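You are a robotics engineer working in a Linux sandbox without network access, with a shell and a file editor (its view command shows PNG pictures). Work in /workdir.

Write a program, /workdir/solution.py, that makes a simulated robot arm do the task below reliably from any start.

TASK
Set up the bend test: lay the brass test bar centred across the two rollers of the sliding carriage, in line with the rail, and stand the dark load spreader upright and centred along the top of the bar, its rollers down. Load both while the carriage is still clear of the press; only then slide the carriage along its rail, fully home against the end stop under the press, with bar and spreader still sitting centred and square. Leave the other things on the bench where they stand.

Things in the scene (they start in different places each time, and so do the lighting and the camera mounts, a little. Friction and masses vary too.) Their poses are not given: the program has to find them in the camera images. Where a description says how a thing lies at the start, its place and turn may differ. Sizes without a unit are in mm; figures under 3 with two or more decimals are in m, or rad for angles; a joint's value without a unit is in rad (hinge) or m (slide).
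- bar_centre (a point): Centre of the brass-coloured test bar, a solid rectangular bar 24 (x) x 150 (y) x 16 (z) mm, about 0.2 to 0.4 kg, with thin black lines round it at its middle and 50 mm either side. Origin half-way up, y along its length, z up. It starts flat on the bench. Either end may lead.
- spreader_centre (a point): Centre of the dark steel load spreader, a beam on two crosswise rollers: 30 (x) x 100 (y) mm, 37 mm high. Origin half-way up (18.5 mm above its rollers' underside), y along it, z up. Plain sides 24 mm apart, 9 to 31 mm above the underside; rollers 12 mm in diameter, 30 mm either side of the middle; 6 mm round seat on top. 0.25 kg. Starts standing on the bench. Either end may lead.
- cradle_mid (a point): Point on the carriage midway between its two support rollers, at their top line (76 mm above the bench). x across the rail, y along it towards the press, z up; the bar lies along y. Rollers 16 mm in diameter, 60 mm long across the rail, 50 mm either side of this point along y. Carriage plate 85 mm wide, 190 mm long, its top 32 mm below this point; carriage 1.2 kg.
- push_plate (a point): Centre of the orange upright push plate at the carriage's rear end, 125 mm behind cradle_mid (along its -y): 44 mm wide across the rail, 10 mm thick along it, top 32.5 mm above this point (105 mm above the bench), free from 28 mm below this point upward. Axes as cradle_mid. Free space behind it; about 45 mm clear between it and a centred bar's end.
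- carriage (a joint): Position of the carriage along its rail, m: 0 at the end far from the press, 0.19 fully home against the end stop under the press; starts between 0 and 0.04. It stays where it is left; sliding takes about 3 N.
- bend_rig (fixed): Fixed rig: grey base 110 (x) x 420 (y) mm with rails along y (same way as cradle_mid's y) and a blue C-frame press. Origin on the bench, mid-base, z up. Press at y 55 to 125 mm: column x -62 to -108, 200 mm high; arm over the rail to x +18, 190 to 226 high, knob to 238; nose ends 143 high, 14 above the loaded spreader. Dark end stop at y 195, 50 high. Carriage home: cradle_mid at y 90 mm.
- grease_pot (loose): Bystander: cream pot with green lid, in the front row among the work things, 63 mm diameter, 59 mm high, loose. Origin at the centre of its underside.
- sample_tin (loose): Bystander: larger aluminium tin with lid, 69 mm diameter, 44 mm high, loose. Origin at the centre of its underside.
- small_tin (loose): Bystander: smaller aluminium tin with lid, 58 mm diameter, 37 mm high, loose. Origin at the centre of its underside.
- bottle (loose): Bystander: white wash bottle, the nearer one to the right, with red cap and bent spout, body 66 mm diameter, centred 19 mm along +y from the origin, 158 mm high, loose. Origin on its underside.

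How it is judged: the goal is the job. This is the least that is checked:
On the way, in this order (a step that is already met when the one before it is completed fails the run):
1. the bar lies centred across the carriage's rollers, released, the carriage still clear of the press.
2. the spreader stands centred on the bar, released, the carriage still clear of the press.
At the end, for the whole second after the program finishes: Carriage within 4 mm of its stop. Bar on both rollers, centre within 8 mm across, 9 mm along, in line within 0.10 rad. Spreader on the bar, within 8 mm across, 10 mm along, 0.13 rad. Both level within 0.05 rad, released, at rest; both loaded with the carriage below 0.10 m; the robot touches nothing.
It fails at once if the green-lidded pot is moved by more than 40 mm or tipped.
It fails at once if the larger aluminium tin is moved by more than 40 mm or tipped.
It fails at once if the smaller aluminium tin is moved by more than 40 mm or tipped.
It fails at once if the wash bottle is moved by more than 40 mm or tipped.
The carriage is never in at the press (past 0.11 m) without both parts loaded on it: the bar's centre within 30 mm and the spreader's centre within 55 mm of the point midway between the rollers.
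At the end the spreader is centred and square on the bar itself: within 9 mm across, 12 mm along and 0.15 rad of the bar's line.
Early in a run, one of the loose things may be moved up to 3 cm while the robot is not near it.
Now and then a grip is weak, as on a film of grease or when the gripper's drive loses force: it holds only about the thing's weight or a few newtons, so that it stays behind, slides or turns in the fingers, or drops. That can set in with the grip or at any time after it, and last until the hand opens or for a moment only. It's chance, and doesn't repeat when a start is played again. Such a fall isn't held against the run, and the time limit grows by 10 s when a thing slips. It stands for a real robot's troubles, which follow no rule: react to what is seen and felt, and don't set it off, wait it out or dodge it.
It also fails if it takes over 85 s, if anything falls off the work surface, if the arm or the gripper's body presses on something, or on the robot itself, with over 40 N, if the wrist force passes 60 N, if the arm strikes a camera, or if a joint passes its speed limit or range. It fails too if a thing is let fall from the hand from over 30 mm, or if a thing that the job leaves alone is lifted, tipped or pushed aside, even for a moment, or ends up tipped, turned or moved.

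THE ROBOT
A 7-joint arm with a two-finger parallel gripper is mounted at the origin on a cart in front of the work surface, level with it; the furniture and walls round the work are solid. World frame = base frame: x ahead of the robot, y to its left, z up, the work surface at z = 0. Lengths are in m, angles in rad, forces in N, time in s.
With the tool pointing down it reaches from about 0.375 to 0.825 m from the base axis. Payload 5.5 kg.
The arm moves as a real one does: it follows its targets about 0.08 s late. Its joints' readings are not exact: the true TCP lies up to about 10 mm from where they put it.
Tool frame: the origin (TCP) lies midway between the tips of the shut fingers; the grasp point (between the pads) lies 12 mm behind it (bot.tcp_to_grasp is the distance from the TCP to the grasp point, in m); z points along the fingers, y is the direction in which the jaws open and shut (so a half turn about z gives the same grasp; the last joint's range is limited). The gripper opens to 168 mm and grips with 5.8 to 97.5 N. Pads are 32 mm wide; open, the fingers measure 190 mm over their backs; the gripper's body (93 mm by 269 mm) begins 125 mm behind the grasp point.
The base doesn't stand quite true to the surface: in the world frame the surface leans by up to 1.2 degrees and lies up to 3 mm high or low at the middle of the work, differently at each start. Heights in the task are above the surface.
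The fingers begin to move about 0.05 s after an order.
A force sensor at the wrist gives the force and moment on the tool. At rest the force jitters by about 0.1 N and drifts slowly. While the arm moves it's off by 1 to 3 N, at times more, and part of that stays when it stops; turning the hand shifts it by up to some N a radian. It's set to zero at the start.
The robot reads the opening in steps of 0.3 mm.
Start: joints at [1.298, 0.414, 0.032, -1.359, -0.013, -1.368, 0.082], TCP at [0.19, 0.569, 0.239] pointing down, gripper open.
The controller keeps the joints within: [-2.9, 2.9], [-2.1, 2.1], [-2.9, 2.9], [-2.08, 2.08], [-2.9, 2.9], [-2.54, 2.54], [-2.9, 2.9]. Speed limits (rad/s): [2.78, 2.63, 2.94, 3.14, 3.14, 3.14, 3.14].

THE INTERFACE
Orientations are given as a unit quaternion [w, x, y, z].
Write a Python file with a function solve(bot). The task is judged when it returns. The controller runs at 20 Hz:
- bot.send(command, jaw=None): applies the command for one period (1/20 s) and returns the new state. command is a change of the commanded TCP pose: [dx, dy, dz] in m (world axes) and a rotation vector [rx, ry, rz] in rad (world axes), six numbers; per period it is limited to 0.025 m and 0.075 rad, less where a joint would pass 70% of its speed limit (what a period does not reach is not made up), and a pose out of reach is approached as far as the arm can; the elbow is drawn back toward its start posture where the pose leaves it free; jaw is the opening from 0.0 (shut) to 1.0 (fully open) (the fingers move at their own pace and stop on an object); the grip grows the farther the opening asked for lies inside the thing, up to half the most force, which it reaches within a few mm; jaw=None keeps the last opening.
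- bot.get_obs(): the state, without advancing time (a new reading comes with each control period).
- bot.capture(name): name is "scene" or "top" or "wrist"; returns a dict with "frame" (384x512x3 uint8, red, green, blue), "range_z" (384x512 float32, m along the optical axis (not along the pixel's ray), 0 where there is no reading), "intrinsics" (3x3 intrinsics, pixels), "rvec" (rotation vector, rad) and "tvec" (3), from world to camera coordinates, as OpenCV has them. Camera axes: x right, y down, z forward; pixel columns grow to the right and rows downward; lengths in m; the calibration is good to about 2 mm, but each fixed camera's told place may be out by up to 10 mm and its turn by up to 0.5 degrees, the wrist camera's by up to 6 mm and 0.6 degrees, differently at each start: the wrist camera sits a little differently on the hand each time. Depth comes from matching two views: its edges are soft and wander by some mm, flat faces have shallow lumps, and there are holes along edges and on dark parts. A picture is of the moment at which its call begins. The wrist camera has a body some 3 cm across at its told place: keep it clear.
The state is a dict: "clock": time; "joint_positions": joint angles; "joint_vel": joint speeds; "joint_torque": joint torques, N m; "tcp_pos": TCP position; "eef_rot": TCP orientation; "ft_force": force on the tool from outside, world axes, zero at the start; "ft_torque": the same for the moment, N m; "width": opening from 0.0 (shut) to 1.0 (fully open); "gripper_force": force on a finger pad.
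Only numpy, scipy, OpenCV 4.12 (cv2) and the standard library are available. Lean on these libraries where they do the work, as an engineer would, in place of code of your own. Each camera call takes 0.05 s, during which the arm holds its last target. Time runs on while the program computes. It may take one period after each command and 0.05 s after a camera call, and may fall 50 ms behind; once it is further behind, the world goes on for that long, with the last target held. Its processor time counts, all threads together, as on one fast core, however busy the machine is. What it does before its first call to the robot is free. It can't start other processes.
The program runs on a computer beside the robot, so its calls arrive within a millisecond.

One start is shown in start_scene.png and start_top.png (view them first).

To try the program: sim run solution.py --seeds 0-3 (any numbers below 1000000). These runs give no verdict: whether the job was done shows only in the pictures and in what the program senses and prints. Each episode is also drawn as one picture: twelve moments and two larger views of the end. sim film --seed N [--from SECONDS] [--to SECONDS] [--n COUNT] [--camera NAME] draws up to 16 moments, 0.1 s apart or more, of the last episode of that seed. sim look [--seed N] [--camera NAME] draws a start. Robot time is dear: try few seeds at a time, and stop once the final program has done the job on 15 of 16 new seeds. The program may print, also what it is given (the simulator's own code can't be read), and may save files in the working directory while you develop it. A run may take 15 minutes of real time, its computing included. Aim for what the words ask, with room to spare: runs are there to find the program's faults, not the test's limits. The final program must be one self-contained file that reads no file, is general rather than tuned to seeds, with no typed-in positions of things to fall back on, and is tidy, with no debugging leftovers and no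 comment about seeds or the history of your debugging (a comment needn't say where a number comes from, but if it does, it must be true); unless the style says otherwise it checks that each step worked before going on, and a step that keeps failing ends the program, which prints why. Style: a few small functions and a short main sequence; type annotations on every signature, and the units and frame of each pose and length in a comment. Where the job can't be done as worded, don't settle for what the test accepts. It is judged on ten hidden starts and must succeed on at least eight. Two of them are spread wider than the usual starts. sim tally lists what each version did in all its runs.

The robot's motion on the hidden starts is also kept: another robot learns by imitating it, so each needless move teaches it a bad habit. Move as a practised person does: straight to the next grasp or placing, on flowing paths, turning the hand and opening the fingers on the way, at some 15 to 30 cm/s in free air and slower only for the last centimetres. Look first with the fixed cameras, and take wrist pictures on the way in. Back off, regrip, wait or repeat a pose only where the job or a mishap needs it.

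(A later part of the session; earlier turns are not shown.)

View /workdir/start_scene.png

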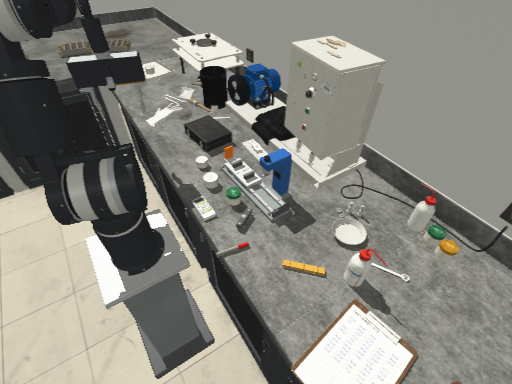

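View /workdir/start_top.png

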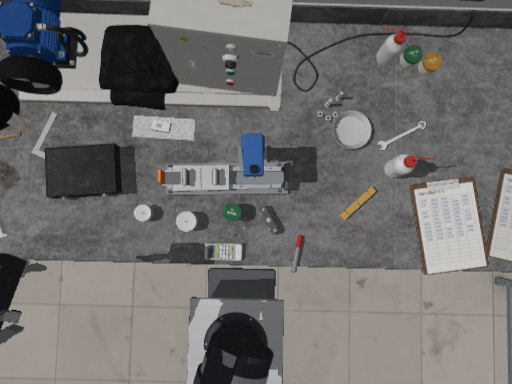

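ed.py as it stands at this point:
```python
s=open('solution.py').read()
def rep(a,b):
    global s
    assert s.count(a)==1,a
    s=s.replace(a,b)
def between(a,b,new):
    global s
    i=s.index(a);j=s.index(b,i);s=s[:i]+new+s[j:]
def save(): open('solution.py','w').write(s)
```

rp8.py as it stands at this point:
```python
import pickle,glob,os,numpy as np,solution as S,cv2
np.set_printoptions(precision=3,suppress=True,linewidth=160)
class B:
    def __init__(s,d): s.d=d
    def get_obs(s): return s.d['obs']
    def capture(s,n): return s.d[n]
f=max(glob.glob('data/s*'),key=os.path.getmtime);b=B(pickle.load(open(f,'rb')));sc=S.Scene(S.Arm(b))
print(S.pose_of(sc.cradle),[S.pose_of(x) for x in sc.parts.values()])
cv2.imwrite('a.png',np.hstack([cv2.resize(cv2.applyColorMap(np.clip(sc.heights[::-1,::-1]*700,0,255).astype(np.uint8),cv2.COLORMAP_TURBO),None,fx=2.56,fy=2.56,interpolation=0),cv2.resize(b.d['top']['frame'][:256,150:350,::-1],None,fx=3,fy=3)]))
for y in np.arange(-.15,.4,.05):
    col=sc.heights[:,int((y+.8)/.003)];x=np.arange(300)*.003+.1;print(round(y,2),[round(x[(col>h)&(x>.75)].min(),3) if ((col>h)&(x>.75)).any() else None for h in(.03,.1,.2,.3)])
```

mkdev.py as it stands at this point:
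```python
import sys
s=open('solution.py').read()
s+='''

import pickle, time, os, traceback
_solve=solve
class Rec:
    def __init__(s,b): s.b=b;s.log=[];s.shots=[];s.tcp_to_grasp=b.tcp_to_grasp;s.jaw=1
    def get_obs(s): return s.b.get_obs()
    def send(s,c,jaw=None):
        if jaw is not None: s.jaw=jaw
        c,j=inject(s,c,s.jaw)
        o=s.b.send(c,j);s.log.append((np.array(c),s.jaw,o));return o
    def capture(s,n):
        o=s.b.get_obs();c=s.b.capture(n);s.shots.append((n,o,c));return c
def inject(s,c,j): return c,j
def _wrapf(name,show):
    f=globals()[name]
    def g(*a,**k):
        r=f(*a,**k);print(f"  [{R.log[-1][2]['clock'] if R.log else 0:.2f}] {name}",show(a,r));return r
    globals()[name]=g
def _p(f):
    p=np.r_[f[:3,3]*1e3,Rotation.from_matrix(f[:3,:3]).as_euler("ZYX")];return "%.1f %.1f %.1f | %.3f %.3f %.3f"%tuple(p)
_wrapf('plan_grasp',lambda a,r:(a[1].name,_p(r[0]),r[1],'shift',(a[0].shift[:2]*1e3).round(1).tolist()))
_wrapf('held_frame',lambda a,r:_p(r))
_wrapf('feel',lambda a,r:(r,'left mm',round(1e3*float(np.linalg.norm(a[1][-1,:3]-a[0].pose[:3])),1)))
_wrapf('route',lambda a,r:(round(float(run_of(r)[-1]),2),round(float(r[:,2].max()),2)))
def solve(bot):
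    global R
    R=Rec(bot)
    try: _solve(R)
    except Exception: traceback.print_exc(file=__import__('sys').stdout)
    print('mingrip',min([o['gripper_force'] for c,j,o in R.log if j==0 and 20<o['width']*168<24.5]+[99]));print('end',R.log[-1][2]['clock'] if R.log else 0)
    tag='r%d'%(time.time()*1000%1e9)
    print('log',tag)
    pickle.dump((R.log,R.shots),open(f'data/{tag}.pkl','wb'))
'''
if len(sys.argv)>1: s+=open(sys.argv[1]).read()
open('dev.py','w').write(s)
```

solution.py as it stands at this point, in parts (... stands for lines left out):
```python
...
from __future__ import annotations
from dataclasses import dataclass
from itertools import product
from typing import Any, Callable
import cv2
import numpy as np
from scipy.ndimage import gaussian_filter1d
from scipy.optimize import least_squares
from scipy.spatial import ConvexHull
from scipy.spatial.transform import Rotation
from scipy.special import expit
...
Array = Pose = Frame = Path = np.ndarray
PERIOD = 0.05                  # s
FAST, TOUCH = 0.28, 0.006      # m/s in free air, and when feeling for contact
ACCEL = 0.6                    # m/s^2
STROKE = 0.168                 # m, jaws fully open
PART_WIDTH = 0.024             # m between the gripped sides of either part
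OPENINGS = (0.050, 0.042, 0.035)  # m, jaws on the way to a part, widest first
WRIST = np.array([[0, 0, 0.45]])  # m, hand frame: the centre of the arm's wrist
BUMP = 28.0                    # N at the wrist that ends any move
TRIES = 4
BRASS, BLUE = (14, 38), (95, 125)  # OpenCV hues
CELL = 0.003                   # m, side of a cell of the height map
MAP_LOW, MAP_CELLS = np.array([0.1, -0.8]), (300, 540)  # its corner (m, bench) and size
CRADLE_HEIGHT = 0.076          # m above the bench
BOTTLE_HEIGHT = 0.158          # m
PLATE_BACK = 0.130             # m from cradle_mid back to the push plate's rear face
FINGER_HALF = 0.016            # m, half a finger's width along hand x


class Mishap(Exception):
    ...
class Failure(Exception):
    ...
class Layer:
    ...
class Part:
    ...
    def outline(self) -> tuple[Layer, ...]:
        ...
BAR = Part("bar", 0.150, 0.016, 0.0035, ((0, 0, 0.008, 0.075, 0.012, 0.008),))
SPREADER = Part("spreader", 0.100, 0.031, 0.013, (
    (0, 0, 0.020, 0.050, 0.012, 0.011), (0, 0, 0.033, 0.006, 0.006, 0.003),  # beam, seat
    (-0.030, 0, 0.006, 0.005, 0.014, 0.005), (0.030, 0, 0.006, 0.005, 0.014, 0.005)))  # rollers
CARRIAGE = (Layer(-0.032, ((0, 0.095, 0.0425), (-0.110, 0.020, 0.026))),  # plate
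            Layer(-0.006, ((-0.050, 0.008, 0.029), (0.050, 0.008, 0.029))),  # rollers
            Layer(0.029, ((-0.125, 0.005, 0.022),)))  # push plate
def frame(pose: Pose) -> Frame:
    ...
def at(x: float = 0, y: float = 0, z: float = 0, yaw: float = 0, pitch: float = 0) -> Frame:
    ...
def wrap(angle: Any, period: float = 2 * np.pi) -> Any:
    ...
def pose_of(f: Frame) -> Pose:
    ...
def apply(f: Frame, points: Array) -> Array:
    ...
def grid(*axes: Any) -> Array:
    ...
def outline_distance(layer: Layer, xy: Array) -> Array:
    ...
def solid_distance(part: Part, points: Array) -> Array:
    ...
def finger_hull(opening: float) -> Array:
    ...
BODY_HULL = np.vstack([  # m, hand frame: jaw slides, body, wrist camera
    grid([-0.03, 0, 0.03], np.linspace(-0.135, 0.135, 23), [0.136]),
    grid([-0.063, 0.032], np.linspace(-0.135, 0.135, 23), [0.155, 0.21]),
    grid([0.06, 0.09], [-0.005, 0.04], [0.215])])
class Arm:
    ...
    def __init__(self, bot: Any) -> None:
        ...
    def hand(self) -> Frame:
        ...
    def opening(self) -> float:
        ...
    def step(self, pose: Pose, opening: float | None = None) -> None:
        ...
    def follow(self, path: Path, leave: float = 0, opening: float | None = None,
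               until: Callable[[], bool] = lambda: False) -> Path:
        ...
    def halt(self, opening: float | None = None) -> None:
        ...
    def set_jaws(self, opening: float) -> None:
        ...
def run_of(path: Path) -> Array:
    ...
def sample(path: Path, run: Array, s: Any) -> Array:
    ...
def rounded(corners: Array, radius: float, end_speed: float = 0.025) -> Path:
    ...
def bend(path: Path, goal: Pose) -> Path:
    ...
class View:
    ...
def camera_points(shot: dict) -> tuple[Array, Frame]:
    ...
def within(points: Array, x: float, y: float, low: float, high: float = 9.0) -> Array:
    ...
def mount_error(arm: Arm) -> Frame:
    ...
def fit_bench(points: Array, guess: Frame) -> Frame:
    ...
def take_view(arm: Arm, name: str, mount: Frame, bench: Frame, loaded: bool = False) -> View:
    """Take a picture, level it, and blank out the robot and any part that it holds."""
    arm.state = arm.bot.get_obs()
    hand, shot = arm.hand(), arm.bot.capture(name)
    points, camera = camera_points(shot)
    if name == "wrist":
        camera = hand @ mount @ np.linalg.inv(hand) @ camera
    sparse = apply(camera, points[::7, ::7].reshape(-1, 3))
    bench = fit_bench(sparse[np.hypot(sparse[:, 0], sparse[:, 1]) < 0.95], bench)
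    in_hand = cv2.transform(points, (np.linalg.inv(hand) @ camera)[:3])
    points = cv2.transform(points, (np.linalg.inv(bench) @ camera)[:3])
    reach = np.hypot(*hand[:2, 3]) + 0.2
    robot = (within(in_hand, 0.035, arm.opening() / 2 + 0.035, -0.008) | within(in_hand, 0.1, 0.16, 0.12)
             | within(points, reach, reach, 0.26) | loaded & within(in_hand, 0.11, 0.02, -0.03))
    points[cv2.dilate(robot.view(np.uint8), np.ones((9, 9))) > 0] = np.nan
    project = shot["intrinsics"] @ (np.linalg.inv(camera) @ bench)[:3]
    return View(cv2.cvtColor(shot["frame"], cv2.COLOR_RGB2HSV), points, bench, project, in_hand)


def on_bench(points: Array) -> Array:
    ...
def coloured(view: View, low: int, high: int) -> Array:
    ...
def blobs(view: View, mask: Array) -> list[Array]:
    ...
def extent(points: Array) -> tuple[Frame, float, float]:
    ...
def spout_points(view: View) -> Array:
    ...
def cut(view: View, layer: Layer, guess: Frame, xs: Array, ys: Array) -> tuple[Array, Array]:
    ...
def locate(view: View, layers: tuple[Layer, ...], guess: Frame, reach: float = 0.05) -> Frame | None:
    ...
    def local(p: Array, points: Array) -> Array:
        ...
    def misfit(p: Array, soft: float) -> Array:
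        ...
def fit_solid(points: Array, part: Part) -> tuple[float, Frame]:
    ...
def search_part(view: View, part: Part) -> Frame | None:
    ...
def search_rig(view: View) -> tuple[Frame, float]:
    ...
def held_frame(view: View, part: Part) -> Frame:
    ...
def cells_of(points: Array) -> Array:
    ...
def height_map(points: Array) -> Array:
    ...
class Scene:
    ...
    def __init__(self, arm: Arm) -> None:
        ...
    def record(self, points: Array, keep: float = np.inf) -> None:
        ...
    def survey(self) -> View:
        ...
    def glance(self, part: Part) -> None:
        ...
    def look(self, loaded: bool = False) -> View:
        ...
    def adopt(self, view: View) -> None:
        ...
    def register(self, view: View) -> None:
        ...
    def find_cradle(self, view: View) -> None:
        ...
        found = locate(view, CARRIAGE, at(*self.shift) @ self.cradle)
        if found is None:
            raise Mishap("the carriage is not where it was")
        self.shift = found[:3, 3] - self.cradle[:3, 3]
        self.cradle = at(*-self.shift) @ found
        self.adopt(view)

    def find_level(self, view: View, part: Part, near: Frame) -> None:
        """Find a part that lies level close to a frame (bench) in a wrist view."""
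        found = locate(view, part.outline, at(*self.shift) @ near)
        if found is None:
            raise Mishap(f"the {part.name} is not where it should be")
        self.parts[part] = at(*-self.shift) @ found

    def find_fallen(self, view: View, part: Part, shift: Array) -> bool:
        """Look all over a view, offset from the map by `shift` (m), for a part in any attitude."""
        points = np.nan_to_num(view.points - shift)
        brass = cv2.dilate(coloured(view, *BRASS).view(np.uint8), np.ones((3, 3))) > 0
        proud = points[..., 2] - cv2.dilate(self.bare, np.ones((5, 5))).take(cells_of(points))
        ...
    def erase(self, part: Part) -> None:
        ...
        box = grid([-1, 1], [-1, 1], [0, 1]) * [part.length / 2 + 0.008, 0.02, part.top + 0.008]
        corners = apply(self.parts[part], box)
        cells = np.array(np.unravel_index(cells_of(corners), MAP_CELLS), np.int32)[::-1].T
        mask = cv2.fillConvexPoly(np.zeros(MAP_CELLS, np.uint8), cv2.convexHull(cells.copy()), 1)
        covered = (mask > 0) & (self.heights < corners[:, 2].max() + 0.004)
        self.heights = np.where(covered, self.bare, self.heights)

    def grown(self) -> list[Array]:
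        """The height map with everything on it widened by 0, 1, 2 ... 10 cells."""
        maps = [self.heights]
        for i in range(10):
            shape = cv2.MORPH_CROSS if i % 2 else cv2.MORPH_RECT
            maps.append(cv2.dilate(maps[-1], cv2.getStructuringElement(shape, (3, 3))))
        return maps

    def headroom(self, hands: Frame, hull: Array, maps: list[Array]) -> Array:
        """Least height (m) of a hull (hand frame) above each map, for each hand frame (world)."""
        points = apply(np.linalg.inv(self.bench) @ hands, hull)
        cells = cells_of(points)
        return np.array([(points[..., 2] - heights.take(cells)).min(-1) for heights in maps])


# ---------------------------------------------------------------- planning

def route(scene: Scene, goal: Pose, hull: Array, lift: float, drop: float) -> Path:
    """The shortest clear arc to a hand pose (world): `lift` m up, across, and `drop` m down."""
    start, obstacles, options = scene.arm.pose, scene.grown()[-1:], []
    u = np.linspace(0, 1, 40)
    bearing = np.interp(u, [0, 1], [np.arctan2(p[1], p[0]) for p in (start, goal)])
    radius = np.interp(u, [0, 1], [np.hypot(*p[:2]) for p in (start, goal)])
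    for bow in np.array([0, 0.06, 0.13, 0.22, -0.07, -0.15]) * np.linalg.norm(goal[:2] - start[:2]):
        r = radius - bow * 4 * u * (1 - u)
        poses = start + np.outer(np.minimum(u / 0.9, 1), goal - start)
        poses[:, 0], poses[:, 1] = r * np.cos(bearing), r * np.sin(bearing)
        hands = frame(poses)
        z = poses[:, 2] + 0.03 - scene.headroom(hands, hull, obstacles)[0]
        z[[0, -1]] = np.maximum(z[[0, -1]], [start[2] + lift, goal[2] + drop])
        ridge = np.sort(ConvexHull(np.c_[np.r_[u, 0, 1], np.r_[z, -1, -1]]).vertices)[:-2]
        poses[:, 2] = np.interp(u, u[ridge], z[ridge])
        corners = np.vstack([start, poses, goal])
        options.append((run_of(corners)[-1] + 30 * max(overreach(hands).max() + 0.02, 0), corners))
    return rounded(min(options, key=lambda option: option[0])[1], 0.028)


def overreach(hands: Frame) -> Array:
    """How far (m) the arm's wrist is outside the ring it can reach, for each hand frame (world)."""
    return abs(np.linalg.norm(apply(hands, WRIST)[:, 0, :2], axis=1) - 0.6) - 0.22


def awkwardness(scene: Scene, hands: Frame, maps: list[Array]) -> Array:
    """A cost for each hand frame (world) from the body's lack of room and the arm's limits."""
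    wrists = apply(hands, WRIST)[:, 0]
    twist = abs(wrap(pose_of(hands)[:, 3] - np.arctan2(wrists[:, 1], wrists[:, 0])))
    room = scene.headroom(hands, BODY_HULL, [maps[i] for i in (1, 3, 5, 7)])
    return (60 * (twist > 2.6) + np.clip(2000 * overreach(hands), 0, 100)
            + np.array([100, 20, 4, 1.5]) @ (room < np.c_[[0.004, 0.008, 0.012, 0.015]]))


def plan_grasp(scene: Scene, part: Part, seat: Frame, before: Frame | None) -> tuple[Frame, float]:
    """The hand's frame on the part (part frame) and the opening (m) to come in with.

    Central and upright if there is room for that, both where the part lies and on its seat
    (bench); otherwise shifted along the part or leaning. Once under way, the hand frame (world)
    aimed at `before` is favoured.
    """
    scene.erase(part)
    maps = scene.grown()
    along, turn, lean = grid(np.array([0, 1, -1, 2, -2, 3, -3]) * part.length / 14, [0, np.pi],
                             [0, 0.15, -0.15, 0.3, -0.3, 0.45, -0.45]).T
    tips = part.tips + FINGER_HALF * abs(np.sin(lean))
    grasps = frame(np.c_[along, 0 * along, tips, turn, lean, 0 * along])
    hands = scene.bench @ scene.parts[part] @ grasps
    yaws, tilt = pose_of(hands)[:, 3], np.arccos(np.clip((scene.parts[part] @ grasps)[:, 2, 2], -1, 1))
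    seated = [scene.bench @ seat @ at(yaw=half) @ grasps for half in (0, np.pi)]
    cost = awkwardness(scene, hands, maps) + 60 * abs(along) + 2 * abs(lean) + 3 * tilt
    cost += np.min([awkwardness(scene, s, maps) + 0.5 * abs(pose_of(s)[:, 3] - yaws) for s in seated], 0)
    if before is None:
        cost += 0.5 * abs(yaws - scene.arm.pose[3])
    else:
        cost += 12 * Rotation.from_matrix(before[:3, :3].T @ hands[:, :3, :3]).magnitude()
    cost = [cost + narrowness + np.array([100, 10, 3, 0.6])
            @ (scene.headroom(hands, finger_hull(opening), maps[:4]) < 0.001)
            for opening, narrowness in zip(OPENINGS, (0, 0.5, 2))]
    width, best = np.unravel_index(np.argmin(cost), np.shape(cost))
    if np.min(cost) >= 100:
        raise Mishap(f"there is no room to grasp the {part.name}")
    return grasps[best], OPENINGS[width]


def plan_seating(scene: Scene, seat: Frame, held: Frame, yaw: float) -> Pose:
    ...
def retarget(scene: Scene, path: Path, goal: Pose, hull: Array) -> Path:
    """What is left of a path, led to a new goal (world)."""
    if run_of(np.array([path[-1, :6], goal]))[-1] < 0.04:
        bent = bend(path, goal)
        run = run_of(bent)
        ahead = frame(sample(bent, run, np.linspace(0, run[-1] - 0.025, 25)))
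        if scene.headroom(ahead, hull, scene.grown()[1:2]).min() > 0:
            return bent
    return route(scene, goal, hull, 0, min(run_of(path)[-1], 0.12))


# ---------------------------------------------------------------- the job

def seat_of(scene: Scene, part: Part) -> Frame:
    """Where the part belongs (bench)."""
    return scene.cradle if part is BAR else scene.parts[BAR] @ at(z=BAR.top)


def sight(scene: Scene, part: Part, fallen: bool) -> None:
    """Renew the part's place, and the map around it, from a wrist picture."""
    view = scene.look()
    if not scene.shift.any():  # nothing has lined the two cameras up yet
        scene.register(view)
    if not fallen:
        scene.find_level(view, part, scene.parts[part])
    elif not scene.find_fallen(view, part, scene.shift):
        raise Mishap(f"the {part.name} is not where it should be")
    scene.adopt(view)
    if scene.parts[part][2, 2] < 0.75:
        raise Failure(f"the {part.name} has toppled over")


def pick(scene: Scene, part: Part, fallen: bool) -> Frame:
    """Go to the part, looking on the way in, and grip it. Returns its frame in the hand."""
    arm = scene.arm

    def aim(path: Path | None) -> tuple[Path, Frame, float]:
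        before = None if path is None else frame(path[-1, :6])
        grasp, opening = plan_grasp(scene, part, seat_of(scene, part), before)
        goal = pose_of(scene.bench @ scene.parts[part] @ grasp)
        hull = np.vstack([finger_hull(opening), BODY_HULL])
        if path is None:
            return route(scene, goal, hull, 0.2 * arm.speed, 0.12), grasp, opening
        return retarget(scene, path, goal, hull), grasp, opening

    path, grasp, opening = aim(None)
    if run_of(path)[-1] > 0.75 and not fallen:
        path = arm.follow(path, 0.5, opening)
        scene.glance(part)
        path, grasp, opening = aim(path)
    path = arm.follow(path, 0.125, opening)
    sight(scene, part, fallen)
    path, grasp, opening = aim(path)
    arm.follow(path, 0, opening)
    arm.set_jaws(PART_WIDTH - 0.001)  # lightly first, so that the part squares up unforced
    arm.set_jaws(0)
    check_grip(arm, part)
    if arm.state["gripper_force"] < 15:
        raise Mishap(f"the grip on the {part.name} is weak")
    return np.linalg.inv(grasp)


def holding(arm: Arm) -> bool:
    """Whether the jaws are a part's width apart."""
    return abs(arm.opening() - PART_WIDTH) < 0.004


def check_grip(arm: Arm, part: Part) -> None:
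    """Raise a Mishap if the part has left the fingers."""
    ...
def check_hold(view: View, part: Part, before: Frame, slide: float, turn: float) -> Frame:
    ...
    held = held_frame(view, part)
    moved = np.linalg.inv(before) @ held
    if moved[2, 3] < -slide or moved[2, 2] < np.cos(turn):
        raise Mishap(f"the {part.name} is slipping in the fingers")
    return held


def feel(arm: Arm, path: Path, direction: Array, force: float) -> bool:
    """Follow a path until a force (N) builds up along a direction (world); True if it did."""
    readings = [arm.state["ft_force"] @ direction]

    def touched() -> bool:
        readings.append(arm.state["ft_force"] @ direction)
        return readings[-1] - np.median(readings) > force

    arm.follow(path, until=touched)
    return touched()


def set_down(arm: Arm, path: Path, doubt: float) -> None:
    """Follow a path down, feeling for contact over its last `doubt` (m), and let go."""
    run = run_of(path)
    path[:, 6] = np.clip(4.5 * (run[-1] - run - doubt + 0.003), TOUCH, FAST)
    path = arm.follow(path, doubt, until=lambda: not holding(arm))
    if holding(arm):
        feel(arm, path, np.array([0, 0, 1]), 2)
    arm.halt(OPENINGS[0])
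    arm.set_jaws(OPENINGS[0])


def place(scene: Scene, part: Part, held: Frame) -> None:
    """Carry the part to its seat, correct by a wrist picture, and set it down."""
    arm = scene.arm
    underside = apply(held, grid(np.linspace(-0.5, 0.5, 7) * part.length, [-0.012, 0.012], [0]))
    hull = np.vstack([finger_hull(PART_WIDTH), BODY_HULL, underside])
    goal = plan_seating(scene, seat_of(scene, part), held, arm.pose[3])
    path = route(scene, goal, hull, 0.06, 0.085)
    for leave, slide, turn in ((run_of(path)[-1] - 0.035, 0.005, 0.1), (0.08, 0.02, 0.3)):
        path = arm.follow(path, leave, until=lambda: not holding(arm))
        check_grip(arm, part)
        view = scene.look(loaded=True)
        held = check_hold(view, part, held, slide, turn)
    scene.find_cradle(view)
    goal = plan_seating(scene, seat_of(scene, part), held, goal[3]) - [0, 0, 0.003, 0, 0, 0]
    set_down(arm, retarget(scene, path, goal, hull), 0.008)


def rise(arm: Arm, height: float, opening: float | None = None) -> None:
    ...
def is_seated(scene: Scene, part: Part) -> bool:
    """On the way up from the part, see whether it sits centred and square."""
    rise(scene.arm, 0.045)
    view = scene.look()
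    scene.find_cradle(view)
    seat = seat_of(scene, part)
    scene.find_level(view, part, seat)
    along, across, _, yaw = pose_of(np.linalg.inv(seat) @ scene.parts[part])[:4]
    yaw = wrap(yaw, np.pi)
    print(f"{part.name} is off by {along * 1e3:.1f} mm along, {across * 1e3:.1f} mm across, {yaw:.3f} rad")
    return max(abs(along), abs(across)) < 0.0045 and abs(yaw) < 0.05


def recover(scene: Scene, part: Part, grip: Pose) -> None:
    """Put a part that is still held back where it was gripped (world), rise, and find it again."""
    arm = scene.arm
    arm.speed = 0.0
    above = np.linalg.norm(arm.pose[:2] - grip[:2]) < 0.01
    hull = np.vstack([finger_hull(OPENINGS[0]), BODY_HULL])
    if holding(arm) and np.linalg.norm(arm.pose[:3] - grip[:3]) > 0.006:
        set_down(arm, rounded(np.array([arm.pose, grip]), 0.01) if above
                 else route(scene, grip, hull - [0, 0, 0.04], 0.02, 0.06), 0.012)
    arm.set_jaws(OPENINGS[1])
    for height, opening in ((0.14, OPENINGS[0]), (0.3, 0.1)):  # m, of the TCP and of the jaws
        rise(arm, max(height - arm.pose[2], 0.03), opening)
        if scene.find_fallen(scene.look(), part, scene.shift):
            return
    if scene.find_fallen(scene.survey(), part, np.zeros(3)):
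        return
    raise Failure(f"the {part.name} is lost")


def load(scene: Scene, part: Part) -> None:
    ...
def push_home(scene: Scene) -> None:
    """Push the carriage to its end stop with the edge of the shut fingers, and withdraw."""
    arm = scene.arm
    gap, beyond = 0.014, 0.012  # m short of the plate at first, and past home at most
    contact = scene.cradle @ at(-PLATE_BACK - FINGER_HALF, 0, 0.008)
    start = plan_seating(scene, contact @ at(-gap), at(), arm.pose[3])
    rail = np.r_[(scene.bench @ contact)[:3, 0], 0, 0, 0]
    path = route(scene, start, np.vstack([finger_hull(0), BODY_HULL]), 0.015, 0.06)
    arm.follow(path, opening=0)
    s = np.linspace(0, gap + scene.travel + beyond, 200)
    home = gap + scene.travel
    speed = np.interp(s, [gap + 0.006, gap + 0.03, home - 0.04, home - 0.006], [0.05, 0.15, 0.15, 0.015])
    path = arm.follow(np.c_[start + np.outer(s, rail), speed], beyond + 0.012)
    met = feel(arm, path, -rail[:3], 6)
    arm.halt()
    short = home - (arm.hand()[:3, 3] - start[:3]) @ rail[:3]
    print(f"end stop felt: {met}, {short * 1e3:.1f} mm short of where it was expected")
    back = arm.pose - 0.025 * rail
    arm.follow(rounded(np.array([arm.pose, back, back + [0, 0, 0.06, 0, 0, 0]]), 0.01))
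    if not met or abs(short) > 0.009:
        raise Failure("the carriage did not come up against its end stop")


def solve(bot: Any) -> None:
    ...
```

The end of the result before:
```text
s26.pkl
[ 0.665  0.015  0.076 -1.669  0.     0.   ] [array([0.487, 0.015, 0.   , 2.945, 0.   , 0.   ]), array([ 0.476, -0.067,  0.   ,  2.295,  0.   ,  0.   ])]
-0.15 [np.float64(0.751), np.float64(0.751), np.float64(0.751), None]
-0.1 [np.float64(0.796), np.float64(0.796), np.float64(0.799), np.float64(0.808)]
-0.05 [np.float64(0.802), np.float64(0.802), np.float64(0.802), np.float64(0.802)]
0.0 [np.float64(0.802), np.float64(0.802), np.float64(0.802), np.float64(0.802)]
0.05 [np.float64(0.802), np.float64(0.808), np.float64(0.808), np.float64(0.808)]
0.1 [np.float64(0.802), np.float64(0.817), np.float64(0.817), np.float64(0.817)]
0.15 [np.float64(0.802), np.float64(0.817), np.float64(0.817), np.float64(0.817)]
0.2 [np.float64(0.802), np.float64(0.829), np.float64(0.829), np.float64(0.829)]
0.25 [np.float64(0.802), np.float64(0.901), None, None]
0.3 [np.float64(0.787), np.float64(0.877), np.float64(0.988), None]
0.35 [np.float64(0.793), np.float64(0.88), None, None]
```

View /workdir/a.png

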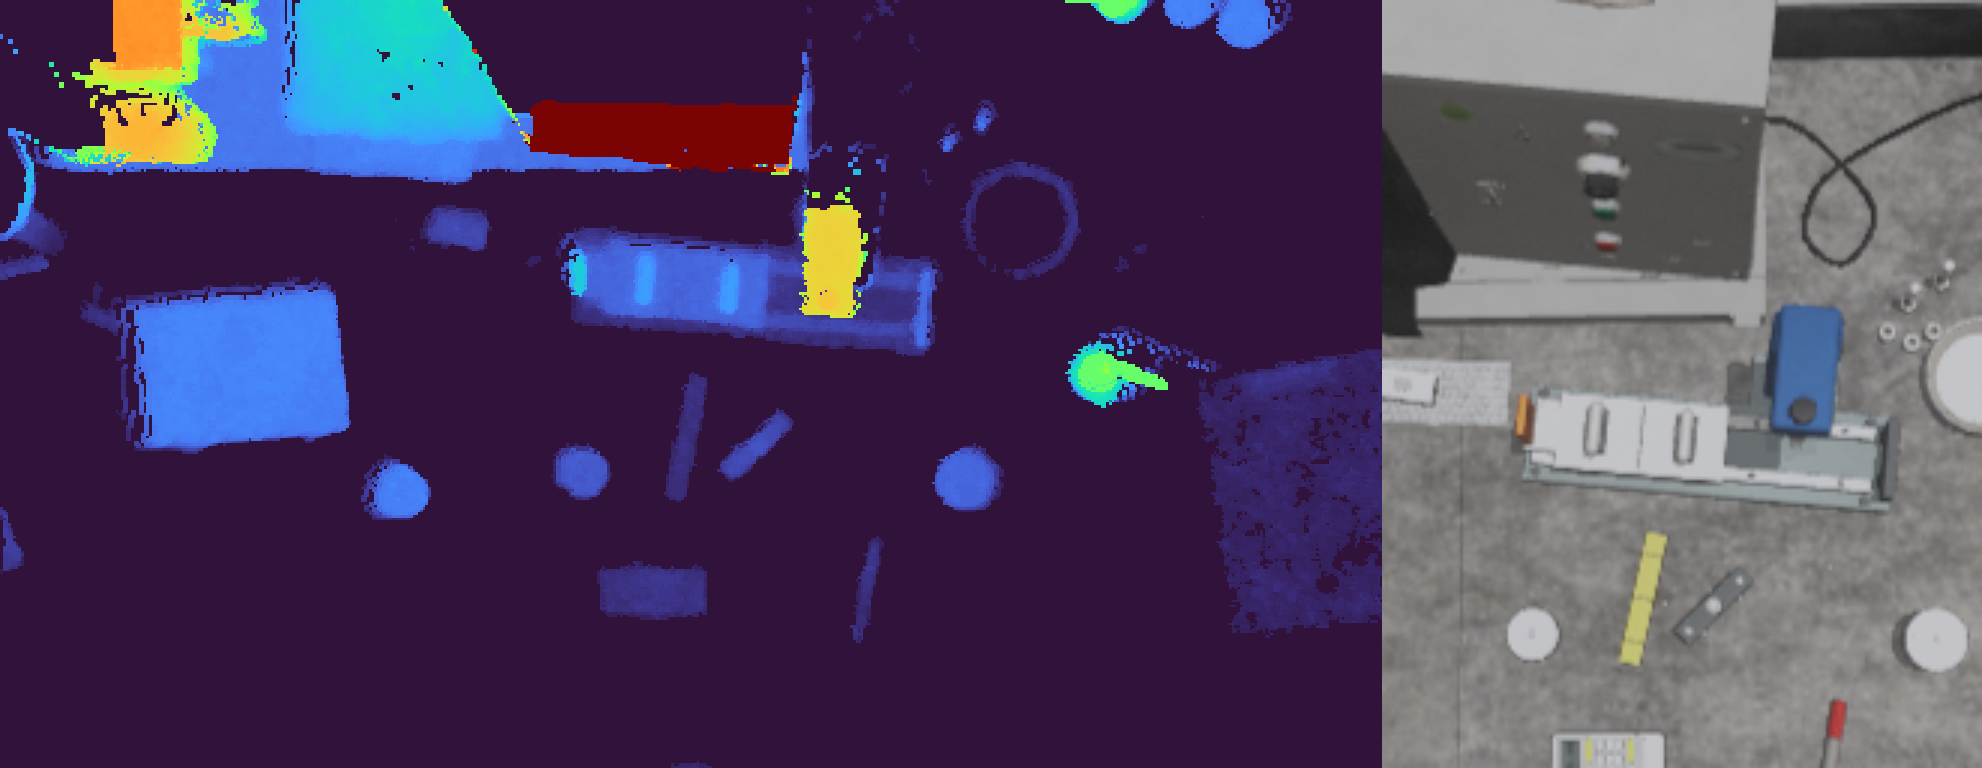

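```bash
cd /workdir; python3 - <<'E'
from ed import *
rep("TRIES = 4\n","WEAK = 30.0                    # N on a pad; a sound grip gives about 49\nTRIES = 5\n")
rep("CRADLE_HEIGHT =","WALL = 0.27                    # m; anything higher is gone round, not over\nCRADLE_HEIGHT =")
rep('''    reach = np.hypot(*hand[:2, 3]) + 0.2
''','')
rep("within(points, reach, reach, 0.26)","within(points, hand[0, 3] + 0.3, 1, 0.32)")
between('    def grown(','    def headroom','''    def grown(self, walls: bool = True) -> list[Array]:
        """The height map with everything on it widened by 0, 1, 2 ... 10 cells.

        Walls are made endlessly high, or else left out.
        """
        wall = (self.heights > WALL).view(np.uint8)
        maps = [self.heights + 9 * wall if walls else self.heights * (cv2.dilate(wall, np.ones((7, 7))) == 0)]
        for i in range(10):
            shape = cv2.MORPH_CROSS if i % 2 else cv2.MORPH_RECT
            maps.append(cv2.dilate(maps[-1], cv2.getStructuringElement(shape, (3, 3))))
        return maps

''')
between('def route(','def overreach','''def route(scene: Scene, goal: Pose, hull: Array, lift: float, drop: float) -> Path:
    """The shortest clear arc to a hand pose (world): `lift` m up, across, and `drop` m down."""
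    start, maps = scene.arm.pose, scene.grown(walls=False)[-1:] + scene.grown()[1:8:2]
    span, u = np.linalg.norm(goal[:2] - start[:2]), np.linspace(0, 1, 36)
    drop = min(drop, max(start[2] - goal[2], 0.05) + span)
    bearing = np.interp(u, [0, 1], [np.arctan2(p[1], p[0]) for p in (start, goal)])
    radius = np.interp(u, [0, 1], [np.hypot(*p[:2]) for p in (start, goal)])

    def arc(bow: float, turning: tuple[float, float]) -> tuple[float, float, Array]:
        r = radius - bow * span * 4 * u * (1 - u)
        poses = start + np.outer(np.interp(u, turning, [0, 1]), goal - start)
        poses[:, 0], poses[:, 1] = r * np.cos(bearing), r * np.sin(bearing)
        hands = frame(poses)
        room, *walls = scene.headroom(hands, hull, maps)
        z = poses[:, 2] + 0.03 - room
        z[[0, -1]] = np.maximum(z[[0, -1]], [start[2] + lift, goal[2] + drop])
        ridge = np.sort(ConvexHull(np.c_[np.r_[u, 0, 1], np.r_[z, -1, -1]]).vertices)[:-2]
        poses[:, 2] = np.interp(u, u[ridge], z[ridge])
        corners = np.vstack([start, poses, goal])
        risk = ([100, 10, 2, 0.3] @ np.mean(np.array(walls) < -1, axis=1)
                + 30 * max(overreach(hands).max() + 0.02, 0))
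        return run_of(corners)[-1] + risk, risk, corners

    arcs = []
    for turning in ((0, 0.9), (0, 0.55), (0.4, 0.9)):  # the stretch over which the hand turns
        arcs += [arc(bow, turning) for bow in (0, 0.06, 0.13, 0.22, -0.08, -0.16)]
        _, risk, corners = min(arcs, key=lambda option: option[0])
        if risk < 0.1:
            break
    return rounded(corners, 0.028)


def tipped(scene: Scene, seat: Frame, ahead: float = 0) -> Frame:
    """A seat (bench), rolled about its edge if the hand's body would come close to a wall there.

    The same room is kept for `ahead` m farther along the seat's x axis.
    """
    wall = (scene.heights > WALL).view(np.uint8)
    distance = CELL * cv2.distanceTransform(1 - wall, cv2.DIST_L2, 5)
    sides = apply(seat, grid(np.linspace(-0.07, 0.07 + ahead, 40), [-0.1, 0.1], [0]))
    lack = np.maximum(0.06 - distance.take(cells_of(sides)).reshape(-1, 2).min(0), 0)  # m, each side
    roll = np.clip((lack[1] - lack[0]) / 0.15, -0.25, 0.25)
    edge = -np.sign(roll) * PART_WIDTH / 2
    return seat @ frame([0, edge, 0, 0, 0, roll]) @ at(y=-edge)


def way_out(scene: Scene, part: Part) -> Array:
    """The slide (m, world) that frees a part from whatever stands hard against it; else zero."""
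    rim = np.vstack([grid(np.linspace(-0.5, 0.5, 15) * part.length, [-0.022, 0.022], [0]),
                     grid(np.array([-1, 1]) * (part.length / 2 + 0.01), np.linspace(-0.015, 0.015, 7), [0])])
    outward = np.sign(rim) * np.where(abs(rim[:, 1:2]) > 0.02, [0, 1, 0], [1, 0, 0])
    points = apply(scene.parts[part], rim)
    close = scene.heights.take(cells_of(points)) > points[:, 2] + 0.02
    away = -np.sign(outward[close].sum(0))
    return (scene.bench @ scene.parts[part])[:3, :3] @ away * 0.01


''')
rep('''[maps[i] for i in (1, 3, 5, 7)])''','''[maps[i] for i in (0, 1, 3, 5, 7)])''')
rep("np.array([100, 20, 4, 1.5]) @ (room < np.c_[[0.004, 0.008, 0.012, 0.015]])","np.array([100, 40, 20, 4, 1.5]) @ (room < np.c_[[0, 0.004, 0.008, 0.012, 0.015]])")
rep("def plan_grasp(scene: Scene, part: Part, seat: Frame, before: Frame | None) -> tuple[Frame, float]:","def plan_grasp(scene: Scene, part: Part, seat: Frame, before: Frame | None) -> tuple[Frame, float, bool]:")
rep('''The hand's frame on the part (part frame) and the opening (m) to come in with.''','''The hand's frame on the part (part frame), the opening (m) to come in with, and if it is clear.''')
rep('''    if np.min(cost) >= 100:
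        raise Mishap(f"there is no room to grasp the {part.name}")
    return grasps[best], OPENINGS[width]''','''    return grasps[best], OPENINGS[width], np.min(cost) < 1000''')
rep("np.array([100, 40, 20, 4, 1.5])","np.array([1000, 40, 20, 4, 1.5])")
rep("np.array([100, 10, 3, 0.6])","np.array([1000, 10, 3, 0.6])")
rep("[-1] < 0.04:\n        bent","[-1] < 0.06:\n        bent")
between("def sight(","def holding(",'''def sight(scene: Scene, part: Part, fallen: bool) -> None:
    """Renew the part's place, and the map around it, from a wrist picture."""
    view = scene.look()
    if not scene.shift.any():  # nothing has lined the two cameras up yet
        scene.register(view)
    if not (not fallen and scene.find_level(view, part, scene.parts[part])
            or scene.find_fallen(view, part, scene.shift)):
        raise Mishap(f"the {part.name} is not where it should be")
    scene.adopt(view)
    if scene.parts[part][2, 2] < 0.75:
        raise Failure(f"the {part.name} has toppled over")


def pick(scene: Scene, part: Part, fallen: bool) -> Frame:
    """Go to the part, looking on the way in, and grip it. Returns its frame in the hand."""
    arm = scene.arm

    def aim(path: Path | None) -> tuple[Path, Frame, float, bool]:
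        before = None if path is None else frame(path[-1, :6])
        grasp, opening, clear = plan_grasp(scene, part, tipped(scene, seat_of(scene, part)), before)
        goal = pose_of(scene.bench @ scene.parts[part] @ grasp)
        hull = np.vstack([finger_hull(opening), BODY_HULL])
        if path is None:
            return route(scene, goal, hull, 0.15 * arm.speed, 0.12), grasp, opening, clear
        return retarget(scene, path, goal, hull), grasp, opening, clear

    path, _, opening, _ = aim(None)
    if run_of(path)[-1] > 0.75 and not fallen:
        path = arm.follow(path, 0.5, opening)
        scene.glance(part)
        path, _, opening, _ = aim(path)
    path = arm.follow(path, 0.125, opening)
    sight(scene, part, fallen)
    path, grasp, opening, clear = aim(path)
    if not clear:
        raise Mishap(f"there is no room to grasp the {part.name}")
    arm.follow(path, 0, opening)
    arm.set_jaws(PART_WIDTH - 0.0005)  # lightly first, so that the part squares up unforced
    arm.set_jaws(0)
    check_grip(arm, part)
    if (slide := way_out(scene, part)).any():
        arm.follow(rounded(np.array([arm.pose, arm.pose + np.r_[slide + [0, 0, 0.002], 0, 0, 0]]), 0.001))
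    return np.linalg.inv(grasp)


''')
rep('''    def find_level(self, view: View, part: Part, near: Frame) -> None:
        """Find a part that lies level close to a frame (bench) in a wrist view."""
        found = locate(view, part.outline, at(*self.shift) @ near)
        if found is None:
            raise Mishap(f"the {part.name} is not where it should be")
        self.parts[part] = at(*-self.shift) @ found
''','''    def find_level(self, view: View, part: Part, near: Frame) -> bool:
        """Look in a wrist view for a part lying level close to a frame (bench)."""
        found = locate(view, part.outline, at(*self.shift) @ near)
        if found is not None:
            self.parts[part] = at(*-self.shift) @ found
        return found is not None
''')
rep("    scene.find_level(view, part, seat)\n","    if not scene.find_level(view, part, seat):\n        raise Mishap(f\"the {part.name} is not on its seat\")\n")
between("def feel(","def set_down",'''def feel(arm: Arm, path: Path, direction: Array, force: float) -> bool:
    """Follow a path until a force (N) builds up along a direction (world); True if it did."""
    readings = [arm.state["ft_force"] @ direction]

    def touched() -> bool:
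        return readings[-1] - np.median(readings) > force

    arm.follow(path, until=lambda: readings.append(arm.state["ft_force"] @ direction) or touched())
    return touched()


''')
between('''    goal = plan_seating(scene, seat_of(scene, part), held, arm.pose[3])''','def rise(','''    goal = plan_seating(scene, tipped(scene, seat_of(scene, part)), held, arm.pose[3])
    path = route(scene, goal, hull, 0.06, 0.085)
    path = arm.follow(path, run_of(path)[-1] - 0.035, until=lambda: arm.state["gripper_force"] < WEAK)
    if arm.state["gripper_force"] < WEAK:
        raise Mishap(f"the grip on the {part.name} is weak")
    held = check_hold(scene.look(loaded=True), part, held, 0.005, 0.1)
    path = arm.follow(path, 0.08, until=lambda: not holding(arm))
    check_grip(arm, part)
    view = scene.look(loaded=True)
    held = check_hold(view, part, held, 0.02, 0.3)
    scene.find_cradle(view)
    goal = plan_seating(scene, tipped(scene, seat_of(scene, part)), held, goal[3])
    set_down(arm, retarget(scene, path, goal - [0, 0, 0.003, 0, 0, 0], hull), 0.008)


''')
rep("((0.14, OPENINGS[0]), (0.3, 0.1))","((0.09, OPENINGS[0]), (0.3, 0.1))")
rep("contact = scene.cradle @ at(-PLATE_BACK - FINGER_HALF, 0, 0.008)","contact = tipped(scene, scene.cradle @ at(-PLATE_BACK - FINGER_HALF, 0, 0.008), scene.travel)")
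save()
E
sed -i "s/^def solve(bot):/_wrapf('way_out',lambda a,r:r.round(3))\ndef solve(bot):/" mkdev.py
cat >> rp8.py <<'E'
import time
t=time.time();print(S.pose_of(S.tipped(sc,sc.cradle)),time.time()-t)
for p in sc.parts:
    t=time.time();g,o,c=S.plan_grasp(sc,p,S.tipped(sc,sc.cradle),None);print(S.pose_of(g),o,c,time.time()-t)
    t=time.time();sc.arm.pose=S.pose_of(sc.bench@sc.parts[p]@g);goal=S.plan_seating(sc,S.tipped(sc,sc.cradle),np.linalg.inv(g),sc.arm.pose[3]);r=S.route(sc,goal,np.vstack([S.finger_hull(.024),S.BODY_HULL]),.06,.085);print(time.time()-t);print(r[::18])
E
OMP_NUM_THREADS=1 python3 rp8.py
```

```text
[ 0.665  0.015  0.076 -1.669  0.     0.   ] [array([0.487, 0.015, 0.   , 2.945, 0.   , 0.   ]), array([ 0.476, -0.067,  0.   ,  2.295,  0.   ,  0.   ])]
-0.15 [np.float64(0.751), np.float64(0.751), np.float64(0.751), None]
-0.1 [np.float64(0.793), np.float64(0.793), np.float64(0.793), np.float64(0.793)]
-0.05 [np.float64(0.799), np.float64(0.799), np.float64(0.799), np.float64(0.799)]
0.0 [np.float64(0.802), np.float64(0.802), np.float64(0.802), np.float64(0.802)]
0.05 [np.float64(0.802), np.float64(0.808), np.float64(0.808), np.float64(0.808)]
0.1 [np.float64(0.802), np.float64(0.817), np.float64(0.817), np.float64(0.817)]
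0.15 [np.float64(0.802), np.float64(0.817), np.float64(0.817), np.float64(0.817)]
0.2 [np.float64(0.802), np.float64(0.829), np.float64(0.829), np.float64(0.829)]
0.25 [np.float64(0.802), np.float64(0.901), None, None]
0.3 [np.float64(0.787), np.float64(0.877), np.float64(0.988), None]
0.35 [np.float64(0.793), np.float64(0.88), None, None]
[ 0.665  0.015  0.079 -1.669  0.     0.25 ] 0.0029227733612060547
[ 0.     0.     0.004 -3.142  0.     0.   ] 0.042 True 0.02409076690673828
0.029186248779296875
[[ 0.487  0.015  0.006 -0.197  0.005  0.018  0.28 ]
 [ 0.491  0.015  0.053 -0.224  0.005  0.022  0.28 ]
 [ 0.509  0.015  0.075 -0.354  0.006  0.043  0.28 ]
 [ 0.532  0.015  0.087 -0.529  0.008  0.07   0.28 ]
 [ 0.554  0.015  0.098 -0.709  0.01   0.098  0.28 ]
 [ 0.576  0.015  0.11  -0.89   0.011  0.126  0.28 ]
 [ 0.596  0.015  0.121 -1.073  0.013  0.154  0.28 ]
 [ 0.614  0.015  0.133 -1.258  0.015  0.183  0.28 ]
 [ 0.632  0.014  0.145 -1.444  0.016  0.212  0.28 ]
 [ 0.65   0.014  0.155 -1.608  0.018  0.238  0.28 ]
 [ 0.662  0.013  0.137 -1.666  0.018  0.247  0.211]
 [ 0.664  0.013  0.087 -1.669  0.018  0.247  0.035]]
[ 0.     0.     0.013 -3.142  0.     0.   ] 0.05 True 0.022979736328125
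0.027417898178100586
[[ 0.476 -0.067  0.014 -0.846  0.015  0.012  0.28 ]
 [ 0.479 -0.066  0.054 -0.859  0.015  0.015  0.28 ]
 [ 0.493 -0.062  0.08  -0.925  0.015  0.034  0.28 ]
 [ 0.515 -0.055  0.095 -1.033  0.016  0.065  0.28 ]
 [ 0.538 -0.047  0.108 -1.147  0.016  0.098  0.28 ]
 [ 0.562 -0.038  0.121 -1.261  0.017  0.13   0.28 ]
 [ 0.585 -0.027  0.134 -1.375  0.017  0.163  0.28 ]
 [ 0.608 -0.017  0.147 -1.488  0.018  0.195  0.28 ]
 [ 0.631 -0.004  0.16  -1.594  0.018  0.226  0.28 ]
 [ 0.652  0.008  0.164 -1.657  0.018  0.244  0.28 ]
 [ 0.661  0.013  0.138 -1.668  0.018  0.247  0.182]
 [ 0.661  0.013  0.096 -1.669  0.018  0.247  0.034]]
```

```bash
cd /workdir; cat >> rp8.py <<'E'
for y in np.arange(-.12,.12,.009):
    col=sc.heights[:,int((y+.8)/.003)];x=np.arange(300)*.003+.1;k=np.argmax((col>.27));print(round(y,3),round(x[k],3),col[k:k+4])
E
python3 rp8.py | tail -27
```

```text
-0.12 0.1 [0. 0. 0. 0.]
-0.111 0.871 [0.46  0.122 0.12  0.431]
-0.102 0.796 [0.543 0.261 0.535 0.547]
-0.093 0.796 [0.547 0.548 0.549 0.549]
-0.084 0.796 [0.544 0.547 0.548 0.549]
-0.075 0.796 [0.548 0.549 0.549 0.548]
-0.066 0.796 [0.548 0.549 0.549 0.549]
-0.057 0.796 [0.545 0.548 0.548 0.548]
-0.048 0.799 [0.548 0.548 0.549 0.549]
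-0.039 0.799 [0.548 0.547 0.549 0.549]
-0.03 0.799 [0.548 0.549 0.55  0.549]
-0.021 0.799 [0.547 0.549 0.549 0.548]
-0.012 0.103 [0.271 0.    0.    0.   ]
-0.003 0.802 [0.546 0.549 0.549 0.549]
0.006 0.802 [0.421 0.549 0.549 0.549]
0.015 0.787 [0.41  0.42  0.42  0.425]
0.024 0.787 [0.422 0.423 0.425 0.425]
0.033 0.787 [0.416 0.421 0.422 0.422]
0.042 0.793 [0.416 0.    0.391 0.416]
0.051 0.808 [0.545 0.548 0.548 0.549]
0.06 0.808 [0.544 0.548 0.548 0.548]
0.069 0.811 [0.547 0.548 0.549 0.549]
0.078 0.811 [0.385 0.548 0.549 0.549]
0.087 0.814 [0.546 0.547 0.548 0.548]
0.096 0.817 [0.55  0.55  0.55  0.549]
0.105 0.817 [0.548 0.549 0.55  0.551]
0.114 0.817 [0.548 0.549 0.55  0.549]
```

```bash
cd /workdir; python3 - <<'E'
from ed import *
rep("np.maximum(0.06 - distance","np.maximum(0.055 - distance")
rep("-0.25, 0.25)","-0.22, 0.22)")
rep("np.linspace(-0.07, 0.07 + ahead, 40)","np.linspace(-0.06, 0.06 + ahead, 40)")
rep('''    cost += np.min([awkwardness(scene, s, maps) + 0.5 * abs(pose_of(s)[:, 3] - yaws) for s in seated], 0)
''','''    cost += np.min([awkwardness(scene, s, maps).clip(0, 300) + 0.5 * abs(pose_of(s)[:, 3] - yaws)
                    for s in seated], axis=0)
''')
save()
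E
python3 mkdev.py; sim run dev.py --seeds 12,15,16,17 | grep -v "drawn\|printed"
```

```text
seed 12: ran (21.55 s)
  peaks (forces smoothed over 0.04 s; joint_speed as a share of its limit): {'wrist_N': 19.16, 'joint_speed': 0.21}
      [0.00] plan_grasp ('bar', '-21.4 -0.0 3.5 | 0.000 0.000 0.000', 0.05, 'shift', [0.0, 0.0])
      [0.00] route (0.87, 0.24)
      [1.65] plan_grasp ('bar', '-21.4 -0.0 3.5 | 0.000 0.000 0.000', 0.05, 'shift', [0.0, 0.0])
      [3.00] plan_grasp ('bar', '-21.4 -0.0 3.5 | 0.000 0.000 0.000', 0.05, 'shift', [-6.0, -3.0])
      [4.40] way_out [0. 0. 0.]
      [4.40] route (0.27, 0.14)
      [4.75] held_frame 22.4 0.0 -2.2 | 0.000 0.001 0.000
      [5.35] held_frame 21.9 0.0 -2.2 | 0.000 0.001 0.000
      [6.95] feel (np.True_, 'left mm', 2.5)
    bar is off by 0.0 mm along, -1.4 mm across, -0.007 rad
      [7.65] plan_grasp ('spreader', '7.1 0.0 15.4 | 0.000 0.150 0.000', 0.05, 'shift', [-6.9, -5.1])
      [7.65] route (0.61, 0.15)
      [9.50] plan_grasp ('spreader', '7.1 0.0 15.4 | 0.000 0.150 0.000', 0.05, 'shift', [-6.9, -5.1])
      [10.85] way_out [0. 0. 0.]
      [10.85] route (0.62, 0.18)
      [11.20] held_frame -7.3 0.0 -15.7 | 0.000 -0.149 0.000
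      [13.05] held_frame -7.6 0.0 -15.8 | 0.000 -0.146 0.000
      [14.50] feel (np.True_, 'left mm', 3.3)
    spreader is off by -1.7 mm along, -3.0 mm across, -0.000 rad
      [15.20] route (0.22, 0.16)
      [19.30] feel (np.True_, 'left mm', 7.8)
    end stop felt: True, -2.1 mm short of where it was expected
    mingrip 18.83383870124817
    end 20.25
    log r216857596
seed 15: ran (21.3 s)
  peaks (forces smoothed over 0.04 s; joint_speed as a share of its limit): {'wrist_N': 10.16, 'joint_speed': 0.34}
      [0.00] plan_grasp ('bar', '0.0 0.0 5.9 | 3.142 0.150 0.000', 0.042, 'shift', [0.0, 0.0])
      [0.00] route (0.86, 0.24)
      [1.60] plan_grasp ('bar', '-32.1 -0.0 5.9 | 3.142 0.150 0.000', 0.042, 'shift', [0.0, 0.0])
      [3.10] plan_grasp ('bar', '-32.1 -0.0 5.9 | 3.142 0.150 0.000', 0.042, 'shift', [-6.0, -3.0])
      [4.45] way_out [0.002 0.01  0.   ]
      [4.75] route (0.52, 0.15)
      [5.05] held_frame -29.7 0.0 -8.5 | 0.000 -0.155 0.000
      [6.55] held_frame -29.7 0.0 -8.5 | 0.000 -0.153 0.000
      [7.85] feel (np.True_, 'left mm', 4.2)
    bar is off by 0.1 mm along, -2.9 mm across, 0.002 rad
      [8.55] plan_grasp ('spreader', '-7.1 -0.0 13.0 | 3.142 0.000 0.000', 0.05, 'shift', [-2.6, -4.3])
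      [8.55] route (0.42, 0.14)
      [9.70] plan_grasp ('spreader', '0.0 0.0 13.0 | 3.142 0.000 0.000', 0.05, 'shift', [-2.6, -4.3])
      [11.05] way_out [0. 0. 0.]
      [11.05] route (0.45, 0.17)
      [11.40] held_frame 0.9 0.0 -13.0 | 0.000 0.001 0.000
      [12.65] held_frame 0.9 0.0 -13.1 | 0.000 0.001 0.000
      [14.40] feel (np.True_, 'left mm', 1.3)
    spreader is off by -1.2 mm along, -3.0 mm across, -0.000 rad
      [15.10] route (0.21, 0.16)
      [19.05] feel (np.True_, 'left mm', 8.2)
    end stop felt: True, -1.9 mm short of where it was expected
    mingrip 17.948297560214996
    end 20.0
    log r216870132
seed 16: ran (23.8 s)
  peaks (forces smoothed over 0.04 s; joint_speed as a share of its limit): {'wrist_N': 12.2, 'joint_speed': 0.26}
      [0.00] plan_grasp ('bar', '-10.7 -0.0 5.9 | 0.000 -0.150 0.000', 0.05, 'shift', [0.0, 0.0])
      [0.00] route (0.55, 0.24)
      [1.85] plan_grasp ('bar', '-10.7 -0.0 5.9 | 0.000 -0.150 0.000', 0.05, 'shift', [0.0, 3.0])
      [3.20] way_out [0. 0. 0.]
      [3.20] route (0.52, 0.15)
    the grip on the bar is weak
      [4.85] feel (np.False_, 'left mm', 0.0)
      [5.95] plan_grasp ('bar', '-10.7 -0.0 5.9 | 0.000 -0.150 0.000', 0.05, 'shift', [0.0, 3.0])
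      [5.95] route (0.1, 0.1)
      [5.95] plan_grasp ('bar', '-10.7 -0.0 5.9 | 0.000 -0.150 0.000', 0.05, 'shift', [0.0, 3.0])
      [7.30] way_out [0. 0. 0.]
      [7.30] route (0.52, 0.15)
      [7.65] held_frame 9.5 0.0 -7.4 | 0.000 0.151 0.000
      [9.15] held_frame 9.4 0.0 -7.4 | 0.000 0.151 0.000
      [10.75] feel (np.True_, 'left mm', 2.2)
    bar is off by 0.4 mm along, -1.0 mm across, -0.002 rad
      [11.45] plan_grasp ('spreader', '0.0 0.0 17.7 | 0.000 -0.300 0.000', 0.05, 'shift', [1.7, 8.7])
      [11.45] route (0.36, 0.15)
      [12.40] plan_grasp ('spreader', '0.0 0.0 17.7 | 0.000 -0.300 0.000', 0.05, 'shift', [1.7, 8.7])
      [13.70] way_out [0. 0. 0.]
      [13.70] route (0.36, 0.17)
      [14.05] held_frame -5.9 0.0 -16.8 | 0.000 0.303 0.000
      [15.00] held_frame -5.9 0.0 -16.8 | 0.000 0.302 0.000
      [16.65] feel (np.True_, 'left mm', 2.0)
    spreader is off by 0.9 mm along, -1.0 mm across, -0.001 rad
      [17.35] route (0.29, 0.16)
      [21.55] feel (np.True_, 'left mm', 8.9)
    end stop felt: True, -1.4 mm short of where it was expected
    mingrip 7.030618786811829
    end 22.5
    log r216871614
seed 17: ran (22.0 s)
  peaks (forces smoothed over 0.04 s; joint_speed as a share of its limit): {'wrist_N': 22.07, 'joint_speed': 0.3}
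      [0.00] plan_grasp ('bar', '0.0 0.0 3.5 | 0.000 0.000 0.000', 0.05, 'shift', [0.0, 0.0])
      [0.00] route (0.61, 0.24)
      [2.05] plan_grasp ('bar', '0.0 0.0 3.5 | 0.000 0.000 0.000', 0.05, 'shift', [0.0, 0.0])
      [3.45] way_out [0. 0. 0.]
      [3.45] route (0.39, 0.15)
      [3.80] held_frame -0.8 0.0 -3.5 | 0.000 0.002 0.000
      [4.85] held_frame -1.2 0.0 -3.6 | 0.000 0.001 0.000
      [6.55] feel (np.True_, 'left mm', 1.9)
    bar is off by 0.1 mm along, -0.3 mm across, -0.011 rad
      [7.25] plan_grasp ('spreader', '0.0 0.0 13.0 | 3.142 0.000 0.000', 0.05, 'shift', [5.7, -7.5])
      [7.25] route (0.65, 0.15)
      [9.20] plan_grasp ('spreader', '7.1 0.0 13.0 | 0.000 0.000 0.000', 0.05, 'shift', [5.7, -7.5])
      [10.60] way_out [-0.014  0.003  0.   ]
      [11.00] route (0.69, 0.18)
      [11.30] held_frame 26.7 0.0 -12.4 | 0.000 0.000 0.000
      [13.45] held_frame -7.0 0.0 -12.4 | 0.000 0.002 0.000
      [15.05] feel (np.True_, 'left mm', 1.8)
    spreader is off by -0.8 mm along, 0.0 mm across, -0.003 rad
      [15.75] route (0.21, 0.16)
      [19.75] feel (np.True_, 'left mm', 9.8)
    end stop felt: True, -0.8 mm short of where it was expected
    mingrip 18.426970839500427
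    end 20.7
    log r216859262
4 run
```

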